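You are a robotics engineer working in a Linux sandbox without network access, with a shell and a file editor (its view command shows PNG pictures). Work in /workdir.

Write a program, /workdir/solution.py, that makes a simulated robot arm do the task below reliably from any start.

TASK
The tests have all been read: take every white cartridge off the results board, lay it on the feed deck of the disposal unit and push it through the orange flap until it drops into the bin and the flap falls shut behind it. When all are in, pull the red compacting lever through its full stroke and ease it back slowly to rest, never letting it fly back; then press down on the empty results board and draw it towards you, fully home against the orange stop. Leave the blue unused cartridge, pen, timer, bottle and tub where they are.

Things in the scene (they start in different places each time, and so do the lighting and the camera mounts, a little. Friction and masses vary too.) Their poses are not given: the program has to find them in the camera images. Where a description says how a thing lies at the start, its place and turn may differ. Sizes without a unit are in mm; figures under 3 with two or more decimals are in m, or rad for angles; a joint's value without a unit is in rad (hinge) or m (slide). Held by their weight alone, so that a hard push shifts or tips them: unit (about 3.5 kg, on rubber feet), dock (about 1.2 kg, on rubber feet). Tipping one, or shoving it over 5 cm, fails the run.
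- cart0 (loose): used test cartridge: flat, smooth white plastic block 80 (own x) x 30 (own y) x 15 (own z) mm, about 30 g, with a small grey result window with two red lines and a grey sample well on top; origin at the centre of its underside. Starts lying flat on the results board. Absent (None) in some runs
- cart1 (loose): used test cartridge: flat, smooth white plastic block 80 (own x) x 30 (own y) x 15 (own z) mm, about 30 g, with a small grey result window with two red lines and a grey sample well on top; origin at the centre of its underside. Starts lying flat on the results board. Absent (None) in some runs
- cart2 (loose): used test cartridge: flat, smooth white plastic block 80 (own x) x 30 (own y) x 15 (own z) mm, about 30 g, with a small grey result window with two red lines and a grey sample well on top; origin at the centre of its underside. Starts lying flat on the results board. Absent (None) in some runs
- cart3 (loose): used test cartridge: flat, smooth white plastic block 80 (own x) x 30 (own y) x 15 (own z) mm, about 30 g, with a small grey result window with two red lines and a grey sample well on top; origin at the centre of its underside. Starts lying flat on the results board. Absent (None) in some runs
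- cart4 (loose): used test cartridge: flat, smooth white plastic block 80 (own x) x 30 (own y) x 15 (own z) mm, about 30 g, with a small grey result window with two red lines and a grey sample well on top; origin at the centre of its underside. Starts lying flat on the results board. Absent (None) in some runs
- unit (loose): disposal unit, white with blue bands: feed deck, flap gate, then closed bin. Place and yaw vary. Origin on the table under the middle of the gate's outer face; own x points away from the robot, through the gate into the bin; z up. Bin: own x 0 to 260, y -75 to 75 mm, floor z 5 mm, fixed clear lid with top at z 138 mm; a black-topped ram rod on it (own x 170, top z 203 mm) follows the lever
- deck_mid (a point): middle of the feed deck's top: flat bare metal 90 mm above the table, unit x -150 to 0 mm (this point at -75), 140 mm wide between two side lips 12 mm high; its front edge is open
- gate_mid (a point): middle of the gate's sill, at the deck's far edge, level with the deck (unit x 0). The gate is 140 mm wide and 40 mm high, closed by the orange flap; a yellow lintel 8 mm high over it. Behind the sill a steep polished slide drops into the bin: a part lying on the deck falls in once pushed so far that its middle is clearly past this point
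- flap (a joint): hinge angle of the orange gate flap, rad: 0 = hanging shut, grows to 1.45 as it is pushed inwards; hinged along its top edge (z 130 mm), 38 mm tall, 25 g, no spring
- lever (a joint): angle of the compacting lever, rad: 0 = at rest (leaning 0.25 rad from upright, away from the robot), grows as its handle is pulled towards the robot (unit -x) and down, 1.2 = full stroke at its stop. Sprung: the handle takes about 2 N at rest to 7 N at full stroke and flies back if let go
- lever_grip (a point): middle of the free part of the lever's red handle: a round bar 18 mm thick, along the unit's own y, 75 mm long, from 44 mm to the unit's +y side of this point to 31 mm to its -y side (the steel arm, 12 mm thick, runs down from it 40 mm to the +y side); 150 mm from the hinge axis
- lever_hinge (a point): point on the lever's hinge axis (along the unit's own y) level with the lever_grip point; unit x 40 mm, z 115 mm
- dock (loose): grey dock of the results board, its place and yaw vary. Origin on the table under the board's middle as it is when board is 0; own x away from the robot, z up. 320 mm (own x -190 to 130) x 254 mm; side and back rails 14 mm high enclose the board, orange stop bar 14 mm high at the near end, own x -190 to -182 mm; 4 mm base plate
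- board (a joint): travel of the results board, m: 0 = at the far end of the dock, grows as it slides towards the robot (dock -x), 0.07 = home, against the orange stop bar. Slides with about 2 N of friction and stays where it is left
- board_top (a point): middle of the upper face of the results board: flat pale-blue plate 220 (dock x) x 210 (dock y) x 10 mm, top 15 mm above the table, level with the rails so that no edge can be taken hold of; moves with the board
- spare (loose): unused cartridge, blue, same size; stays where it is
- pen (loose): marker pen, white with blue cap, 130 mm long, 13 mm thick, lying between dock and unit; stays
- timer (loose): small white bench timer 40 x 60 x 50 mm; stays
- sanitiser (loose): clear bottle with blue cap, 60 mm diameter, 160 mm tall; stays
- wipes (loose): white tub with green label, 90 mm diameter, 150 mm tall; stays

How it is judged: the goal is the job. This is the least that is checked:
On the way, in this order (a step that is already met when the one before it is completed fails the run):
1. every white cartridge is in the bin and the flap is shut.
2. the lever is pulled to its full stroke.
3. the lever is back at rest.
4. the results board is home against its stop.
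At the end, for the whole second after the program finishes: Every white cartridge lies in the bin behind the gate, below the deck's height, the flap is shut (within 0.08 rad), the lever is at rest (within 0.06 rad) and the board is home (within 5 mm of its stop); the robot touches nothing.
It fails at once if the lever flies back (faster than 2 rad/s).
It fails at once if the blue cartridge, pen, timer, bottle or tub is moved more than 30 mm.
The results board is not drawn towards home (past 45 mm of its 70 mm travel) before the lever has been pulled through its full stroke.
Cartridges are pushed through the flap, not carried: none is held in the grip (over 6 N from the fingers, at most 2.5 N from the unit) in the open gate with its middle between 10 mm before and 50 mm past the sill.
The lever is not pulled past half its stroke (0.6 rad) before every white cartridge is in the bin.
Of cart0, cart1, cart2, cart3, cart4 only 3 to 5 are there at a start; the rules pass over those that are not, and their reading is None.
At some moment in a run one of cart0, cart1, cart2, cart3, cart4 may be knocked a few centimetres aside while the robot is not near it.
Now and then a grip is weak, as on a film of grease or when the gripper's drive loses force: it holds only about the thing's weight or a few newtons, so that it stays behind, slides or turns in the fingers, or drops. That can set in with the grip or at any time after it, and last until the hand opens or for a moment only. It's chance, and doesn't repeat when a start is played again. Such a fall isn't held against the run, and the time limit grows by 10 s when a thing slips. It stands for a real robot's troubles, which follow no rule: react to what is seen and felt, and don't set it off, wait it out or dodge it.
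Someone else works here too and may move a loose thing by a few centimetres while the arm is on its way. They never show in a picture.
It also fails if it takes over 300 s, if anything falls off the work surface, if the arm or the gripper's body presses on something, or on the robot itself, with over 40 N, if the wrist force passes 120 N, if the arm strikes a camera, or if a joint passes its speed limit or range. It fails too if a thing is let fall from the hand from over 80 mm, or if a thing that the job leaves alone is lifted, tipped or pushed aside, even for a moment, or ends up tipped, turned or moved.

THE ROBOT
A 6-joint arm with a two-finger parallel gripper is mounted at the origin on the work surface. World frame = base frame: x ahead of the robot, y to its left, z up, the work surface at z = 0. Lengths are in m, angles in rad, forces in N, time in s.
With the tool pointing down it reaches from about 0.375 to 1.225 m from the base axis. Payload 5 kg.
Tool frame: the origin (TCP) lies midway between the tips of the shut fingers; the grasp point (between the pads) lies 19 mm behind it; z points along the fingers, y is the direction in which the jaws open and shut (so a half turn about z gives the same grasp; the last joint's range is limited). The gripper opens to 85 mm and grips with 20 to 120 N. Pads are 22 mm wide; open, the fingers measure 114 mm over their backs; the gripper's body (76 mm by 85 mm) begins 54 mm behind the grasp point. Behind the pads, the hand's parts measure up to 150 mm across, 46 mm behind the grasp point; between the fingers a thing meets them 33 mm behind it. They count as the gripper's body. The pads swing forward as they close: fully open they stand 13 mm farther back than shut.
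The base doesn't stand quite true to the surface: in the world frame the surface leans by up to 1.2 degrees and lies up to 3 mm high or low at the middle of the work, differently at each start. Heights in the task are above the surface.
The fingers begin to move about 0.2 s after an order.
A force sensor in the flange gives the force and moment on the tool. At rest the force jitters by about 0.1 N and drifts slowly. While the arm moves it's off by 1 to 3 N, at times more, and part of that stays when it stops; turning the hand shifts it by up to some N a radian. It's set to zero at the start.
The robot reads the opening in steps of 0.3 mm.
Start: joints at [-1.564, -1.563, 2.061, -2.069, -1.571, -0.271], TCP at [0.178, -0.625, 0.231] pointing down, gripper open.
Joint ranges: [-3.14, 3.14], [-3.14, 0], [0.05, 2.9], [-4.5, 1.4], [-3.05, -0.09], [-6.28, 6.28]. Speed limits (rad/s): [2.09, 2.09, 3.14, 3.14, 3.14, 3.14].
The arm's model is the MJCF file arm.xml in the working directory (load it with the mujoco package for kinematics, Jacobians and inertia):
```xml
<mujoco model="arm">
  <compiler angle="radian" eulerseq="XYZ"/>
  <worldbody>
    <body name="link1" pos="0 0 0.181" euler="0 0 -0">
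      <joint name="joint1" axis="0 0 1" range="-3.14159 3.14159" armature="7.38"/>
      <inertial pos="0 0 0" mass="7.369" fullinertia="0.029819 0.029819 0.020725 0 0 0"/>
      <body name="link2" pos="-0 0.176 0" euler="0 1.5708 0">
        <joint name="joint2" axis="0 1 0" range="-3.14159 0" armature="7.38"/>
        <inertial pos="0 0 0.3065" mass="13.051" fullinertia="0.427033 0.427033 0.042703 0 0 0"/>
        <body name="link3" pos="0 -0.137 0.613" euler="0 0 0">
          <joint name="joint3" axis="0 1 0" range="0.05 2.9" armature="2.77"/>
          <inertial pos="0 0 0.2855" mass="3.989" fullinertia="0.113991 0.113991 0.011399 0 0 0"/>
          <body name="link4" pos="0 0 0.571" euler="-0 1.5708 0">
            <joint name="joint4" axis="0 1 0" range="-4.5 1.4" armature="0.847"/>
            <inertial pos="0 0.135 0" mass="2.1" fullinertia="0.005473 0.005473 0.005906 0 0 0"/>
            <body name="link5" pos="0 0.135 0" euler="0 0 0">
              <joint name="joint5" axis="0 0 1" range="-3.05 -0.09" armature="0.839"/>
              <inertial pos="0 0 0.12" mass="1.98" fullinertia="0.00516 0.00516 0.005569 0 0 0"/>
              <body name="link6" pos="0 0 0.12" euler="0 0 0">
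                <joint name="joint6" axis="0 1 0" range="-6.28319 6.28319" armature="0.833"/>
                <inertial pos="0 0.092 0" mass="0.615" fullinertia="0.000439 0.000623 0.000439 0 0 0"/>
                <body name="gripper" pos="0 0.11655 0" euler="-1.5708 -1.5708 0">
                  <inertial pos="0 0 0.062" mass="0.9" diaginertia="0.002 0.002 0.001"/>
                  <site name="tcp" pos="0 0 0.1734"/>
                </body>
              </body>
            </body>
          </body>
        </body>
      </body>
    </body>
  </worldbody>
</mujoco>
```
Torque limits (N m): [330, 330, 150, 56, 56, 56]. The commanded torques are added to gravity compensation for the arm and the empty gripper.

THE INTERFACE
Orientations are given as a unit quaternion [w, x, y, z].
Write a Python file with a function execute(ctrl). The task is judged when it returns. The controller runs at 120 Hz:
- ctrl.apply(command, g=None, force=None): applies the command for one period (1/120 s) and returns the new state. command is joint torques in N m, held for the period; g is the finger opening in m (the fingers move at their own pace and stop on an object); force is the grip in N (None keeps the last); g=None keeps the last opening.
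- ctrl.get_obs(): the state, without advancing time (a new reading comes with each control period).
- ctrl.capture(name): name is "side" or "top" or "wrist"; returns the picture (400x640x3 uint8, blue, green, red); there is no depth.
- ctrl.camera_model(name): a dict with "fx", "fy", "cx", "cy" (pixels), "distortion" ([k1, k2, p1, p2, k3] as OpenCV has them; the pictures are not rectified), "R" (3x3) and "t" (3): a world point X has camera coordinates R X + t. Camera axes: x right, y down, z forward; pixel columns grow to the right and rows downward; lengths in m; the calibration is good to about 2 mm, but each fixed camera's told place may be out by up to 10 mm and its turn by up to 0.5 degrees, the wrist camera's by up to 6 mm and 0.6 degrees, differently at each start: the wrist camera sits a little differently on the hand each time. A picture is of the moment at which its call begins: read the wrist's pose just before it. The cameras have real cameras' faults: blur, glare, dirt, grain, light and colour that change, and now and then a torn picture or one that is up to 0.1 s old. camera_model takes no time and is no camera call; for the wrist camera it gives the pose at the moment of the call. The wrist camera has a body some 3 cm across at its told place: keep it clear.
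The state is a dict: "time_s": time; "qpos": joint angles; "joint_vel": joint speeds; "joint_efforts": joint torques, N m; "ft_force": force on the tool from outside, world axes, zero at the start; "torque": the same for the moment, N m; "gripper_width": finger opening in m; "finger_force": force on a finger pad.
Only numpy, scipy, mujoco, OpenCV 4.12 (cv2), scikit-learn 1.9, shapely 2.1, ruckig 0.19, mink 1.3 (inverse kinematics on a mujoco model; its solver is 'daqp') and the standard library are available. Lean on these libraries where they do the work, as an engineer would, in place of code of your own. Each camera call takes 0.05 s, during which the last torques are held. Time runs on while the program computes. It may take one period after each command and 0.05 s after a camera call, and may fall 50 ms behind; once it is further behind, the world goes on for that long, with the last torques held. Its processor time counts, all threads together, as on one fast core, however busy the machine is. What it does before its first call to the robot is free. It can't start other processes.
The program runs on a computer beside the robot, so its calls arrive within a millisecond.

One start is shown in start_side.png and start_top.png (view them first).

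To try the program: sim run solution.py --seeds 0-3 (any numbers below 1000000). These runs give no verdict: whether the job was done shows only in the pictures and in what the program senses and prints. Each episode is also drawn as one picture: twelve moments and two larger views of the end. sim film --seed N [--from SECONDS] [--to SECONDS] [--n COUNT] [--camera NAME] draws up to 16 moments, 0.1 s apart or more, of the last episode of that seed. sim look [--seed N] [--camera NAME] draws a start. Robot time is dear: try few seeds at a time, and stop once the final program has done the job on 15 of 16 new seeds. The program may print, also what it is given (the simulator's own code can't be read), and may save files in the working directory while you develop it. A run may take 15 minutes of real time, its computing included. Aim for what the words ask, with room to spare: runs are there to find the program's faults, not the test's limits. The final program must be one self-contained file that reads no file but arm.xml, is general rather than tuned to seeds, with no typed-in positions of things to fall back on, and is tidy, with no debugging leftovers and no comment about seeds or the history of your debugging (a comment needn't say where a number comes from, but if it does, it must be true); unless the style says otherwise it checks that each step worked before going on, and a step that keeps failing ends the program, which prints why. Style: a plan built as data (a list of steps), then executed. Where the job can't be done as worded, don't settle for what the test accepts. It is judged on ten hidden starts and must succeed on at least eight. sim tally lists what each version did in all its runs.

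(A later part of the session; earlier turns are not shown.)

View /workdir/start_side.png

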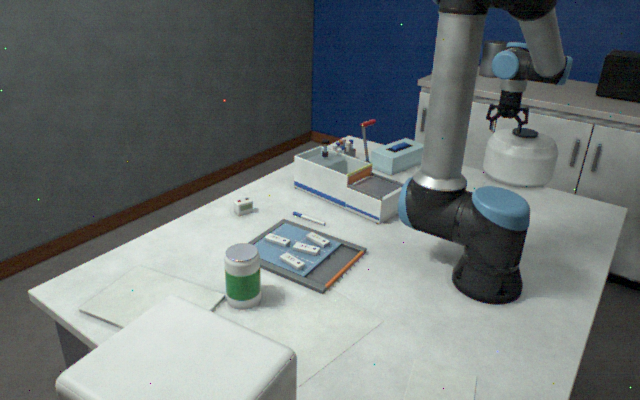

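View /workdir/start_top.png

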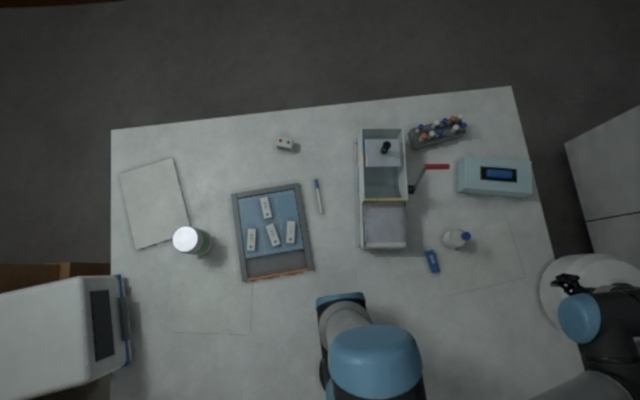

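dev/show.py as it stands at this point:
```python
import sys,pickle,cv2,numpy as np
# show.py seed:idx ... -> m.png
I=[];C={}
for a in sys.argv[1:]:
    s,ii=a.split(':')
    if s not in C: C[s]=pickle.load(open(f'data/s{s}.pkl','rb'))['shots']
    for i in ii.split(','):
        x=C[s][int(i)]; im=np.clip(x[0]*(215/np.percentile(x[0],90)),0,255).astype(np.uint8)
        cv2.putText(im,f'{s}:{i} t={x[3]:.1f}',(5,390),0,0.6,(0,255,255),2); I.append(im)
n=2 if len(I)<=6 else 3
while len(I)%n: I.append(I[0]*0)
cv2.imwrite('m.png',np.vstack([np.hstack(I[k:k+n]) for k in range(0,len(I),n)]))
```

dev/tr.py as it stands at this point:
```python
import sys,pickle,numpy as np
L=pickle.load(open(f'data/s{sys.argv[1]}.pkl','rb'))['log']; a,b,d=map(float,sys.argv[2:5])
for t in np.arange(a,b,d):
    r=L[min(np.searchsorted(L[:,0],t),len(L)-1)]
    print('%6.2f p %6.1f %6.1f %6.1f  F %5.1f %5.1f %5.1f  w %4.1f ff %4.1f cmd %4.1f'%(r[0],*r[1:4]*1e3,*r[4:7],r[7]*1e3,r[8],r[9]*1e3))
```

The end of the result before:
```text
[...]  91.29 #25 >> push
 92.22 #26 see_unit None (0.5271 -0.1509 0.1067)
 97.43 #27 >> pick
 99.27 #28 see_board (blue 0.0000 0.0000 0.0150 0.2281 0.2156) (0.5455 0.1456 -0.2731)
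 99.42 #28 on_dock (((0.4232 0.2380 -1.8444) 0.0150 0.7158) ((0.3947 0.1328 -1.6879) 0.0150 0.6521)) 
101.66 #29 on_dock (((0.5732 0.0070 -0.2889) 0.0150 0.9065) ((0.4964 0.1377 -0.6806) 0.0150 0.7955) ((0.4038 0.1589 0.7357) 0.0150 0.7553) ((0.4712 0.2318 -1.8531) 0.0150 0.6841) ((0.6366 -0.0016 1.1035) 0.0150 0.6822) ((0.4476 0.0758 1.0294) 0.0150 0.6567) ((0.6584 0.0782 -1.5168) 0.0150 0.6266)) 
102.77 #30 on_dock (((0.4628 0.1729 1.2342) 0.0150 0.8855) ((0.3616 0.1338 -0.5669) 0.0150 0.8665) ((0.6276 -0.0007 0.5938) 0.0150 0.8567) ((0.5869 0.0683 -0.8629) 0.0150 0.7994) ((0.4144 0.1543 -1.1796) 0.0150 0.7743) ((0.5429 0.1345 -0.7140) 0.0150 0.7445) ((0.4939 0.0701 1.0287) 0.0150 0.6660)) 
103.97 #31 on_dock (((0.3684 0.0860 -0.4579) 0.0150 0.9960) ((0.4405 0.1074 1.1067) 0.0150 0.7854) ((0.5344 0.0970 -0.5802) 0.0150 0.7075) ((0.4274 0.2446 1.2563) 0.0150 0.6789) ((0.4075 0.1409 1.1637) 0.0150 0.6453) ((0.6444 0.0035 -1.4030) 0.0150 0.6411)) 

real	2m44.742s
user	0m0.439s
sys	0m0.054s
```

```bash
cd /workdir; python dev/show.py 1:8,9,10,11,12,17,22,26,27; python dev/tr.py 1 30.5 32 0.07;  python dev/tr.py 1 39.5 42 0.1
```

View /workdir/m.png

View /workdir/pics/film_6_1.png

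```text
 30.50 p  504.6  154.6   32.2  F   1.8   3.6   0.4  w 47.9 ff  0.0 cmd 48.0
 30.57 p  504.5  154.6   29.1  F   1.9   3.5  -0.0  w 47.9 ff  0.0 cmd 48.0
 30.64 p  504.5  154.6   26.5  F   1.2   3.6   0.6  w 47.9 ff  0.0 cmd 48.0
 30.72 p  504.4  154.6   23.5  F   1.2   3.9   0.5  w 47.9 ff  0.0 cmd 48.0
 30.78 p  504.5  154.6   20.9  F   0.8   3.3   0.2  w 47.9 ff  0.0 cmd 48.0
 30.85 p  504.4  154.6   19.3  F   1.2   3.4  -0.0  w 47.9 ff  0.0 cmd 48.0
 30.93 p  504.4  154.6   19.2  F   1.5   3.5   0.4  w 47.9 ff  0.0 cmd  0.0
 30.99 p  504.4  154.6   19.2  F   1.5   3.2   0.3  w 47.9 ff  0.0 cmd  0.0
 31.07 p  504.4  154.6   19.1  F   1.6   3.5   0.4  w 47.9 ff  0.0 cmd  0.0
 31.13 p  504.4  154.6   19.2  F   1.5   3.6   0.4  w 43.3 ff  0.0 cmd  0.0
 31.21 p  504.4  154.6   19.2  F   1.5   3.6   0.1  w 32.1 ff  0.0 cmd  0.0
 31.27 p  504.6  154.6   19.3  F   1.7   3.1   0.5  w 28.7 ff 39.7 cmd  0.0
 31.34 p  504.6  154.6   19.3  F   0.9   3.2   3.4  w 28.7 ff 40.0 cmd  0.0
 31.42 p  504.5  154.6   19.6  F   1.3   3.4  -0.7  w 28.7 ff 39.7 cmd  0.0
 31.48 p  504.3  154.6   22.1  F   1.2   3.9  -1.0  w 28.7 ff 39.7 cmd  0.0
 31.56 p  504.4  154.6   27.8  F   1.6   3.8   0.1  w 28.7 ff 39.7 cmd  0.0
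 31.62 p  504.5  154.6   33.1  F   1.4   3.4  -1.4  w 28.7 ff 39.7 cmd  0.0
 31.69 p  504.6  154.6   38.4  F   0.8   3.2  -1.0  w 28.7 ff 39.7 cmd  0.0
 31.77 p  504.8  154.6   43.7  F   1.5   3.2   0.4  w 28.7 ff 39.7 cmd  0.0
 31.83 p  504.7  154.7   45.5  F   1.0   3.9   0.1  w 28.7 ff 39.7 cmd  0.0
 31.91 p  504.7  154.6   45.6  F   1.2   3.8  -1.0  w 28.7 ff 39.7 cmd  0.0
 31.98 p  504.7  154.6   46.6  F   1.2   3.9  -1.6  w 28.7 ff 39.7 cmd  0.0
 39.50 p  405.1 -133.5  105.0  F   0.8   4.2   0.3  w  8.0 ff  0.0 cmd  8.0
 39.60 p  405.0 -133.5  100.9  F   1.1   4.0   0.2  w  8.0 ff  0.0 cmd  8.0
 39.70 p  405.0 -133.5   97.1  F   0.9   4.4  -0.3  w  8.0 ff  0.0 cmd  8.0
 39.81 p  405.0 -133.5   96.3  F   0.8   4.3   0.4  w  8.0 ff  0.0 cmd  8.0
 39.91 p  407.0 -133.3   96.2  F   0.3   3.5  -0.1  w  8.0 ff  0.0 cmd  8.0
 40.01 p  413.6 -132.7   96.2  F   0.6   3.8  -0.7  w  8.0 ff  0.0 cmd  8.0
 40.11 p  420.5 -131.9   96.1  F   0.1   4.3  -0.3  w  8.0 ff  0.1 cmd  8.0
 40.21 p  427.4 -131.1   96.0  F   0.1   4.7  -0.0  w  8.0 ff  0.0 cmd  8.0
 40.31 p  434.4 -130.4   95.9  F   1.1   4.3   0.1  w  8.0 ff  0.0 cmd  8.0
 40.41 p  441.4 -129.7   95.8  F   1.0   3.9   0.4  w  8.0 ff  0.1 cmd  8.0
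 40.51 p  448.3 -128.9   95.7  F   0.7   4.2  -0.4  w  8.0 ff  0.1 cmd  8.0
 40.61 p  455.3 -128.2   95.6  F   0.7   3.8  -0.1  w  8.0 ff  0.1 cmd  8.0
 40.71 p  462.2 -127.5   95.5  F   0.3   3.9  -0.8  w  8.0 ff  0.1 cmd  8.0
 40.81 p  469.3 -126.8   95.5  F   0.5   4.2   0.2  w  8.0 ff  0.0 cmd  8.0
 40.91 p  476.2 -126.0   95.3  F   0.6   4.3   0.7  w  8.0 ff  0.0 cmd  8.0
 41.01 p  483.2 -125.3   95.2  F   1.1   4.8   0.2  w  8.0 ff  0.0 cmd  8.0
 41.11 p  490.1 -124.5   95.2  F   0.7   4.2   0.3  w  8.0 ff  0.0 cmd  8.0
 41.21 p  496.8 -123.8   95.1  F   1.6   3.7   0.2  w  8.0 ff  0.0 cmd  8.0
 41.31 p  499.4 -123.5   95.0  F   1.2   4.2   0.2  w  8.0 ff  0.0 cmd  8.0
 41.41 p  499.4 -123.5   95.0  F   0.7   4.3   0.2  w  8.0 ff  0.0 cmd  8.0
 41.51 p  499.4 -123.5   95.0  F   0.6   4.4   0.2  w  8.0 ff  0.0 cmd  8.0
 41.61 p  499.1 -123.6   95.2  F   1.6   4.2  -0.2  w  8.0 ff  0.0 cmd  8.0
 41.71 p  494.4 -124.1   97.7  F   1.6   4.8  -0.3  w  8.0 ff  0.0 cmd  8.0
 41.81 p  485.8 -125.0  102.1  F   0.4   3.9   0.4  w  8.0 ff  0.0 cmd  8.0
 41.91 p  480.3 -125.6  104.9  F   0.3   4.1   0.5  w  8.0 ff  0.0 cmd  8.0
```

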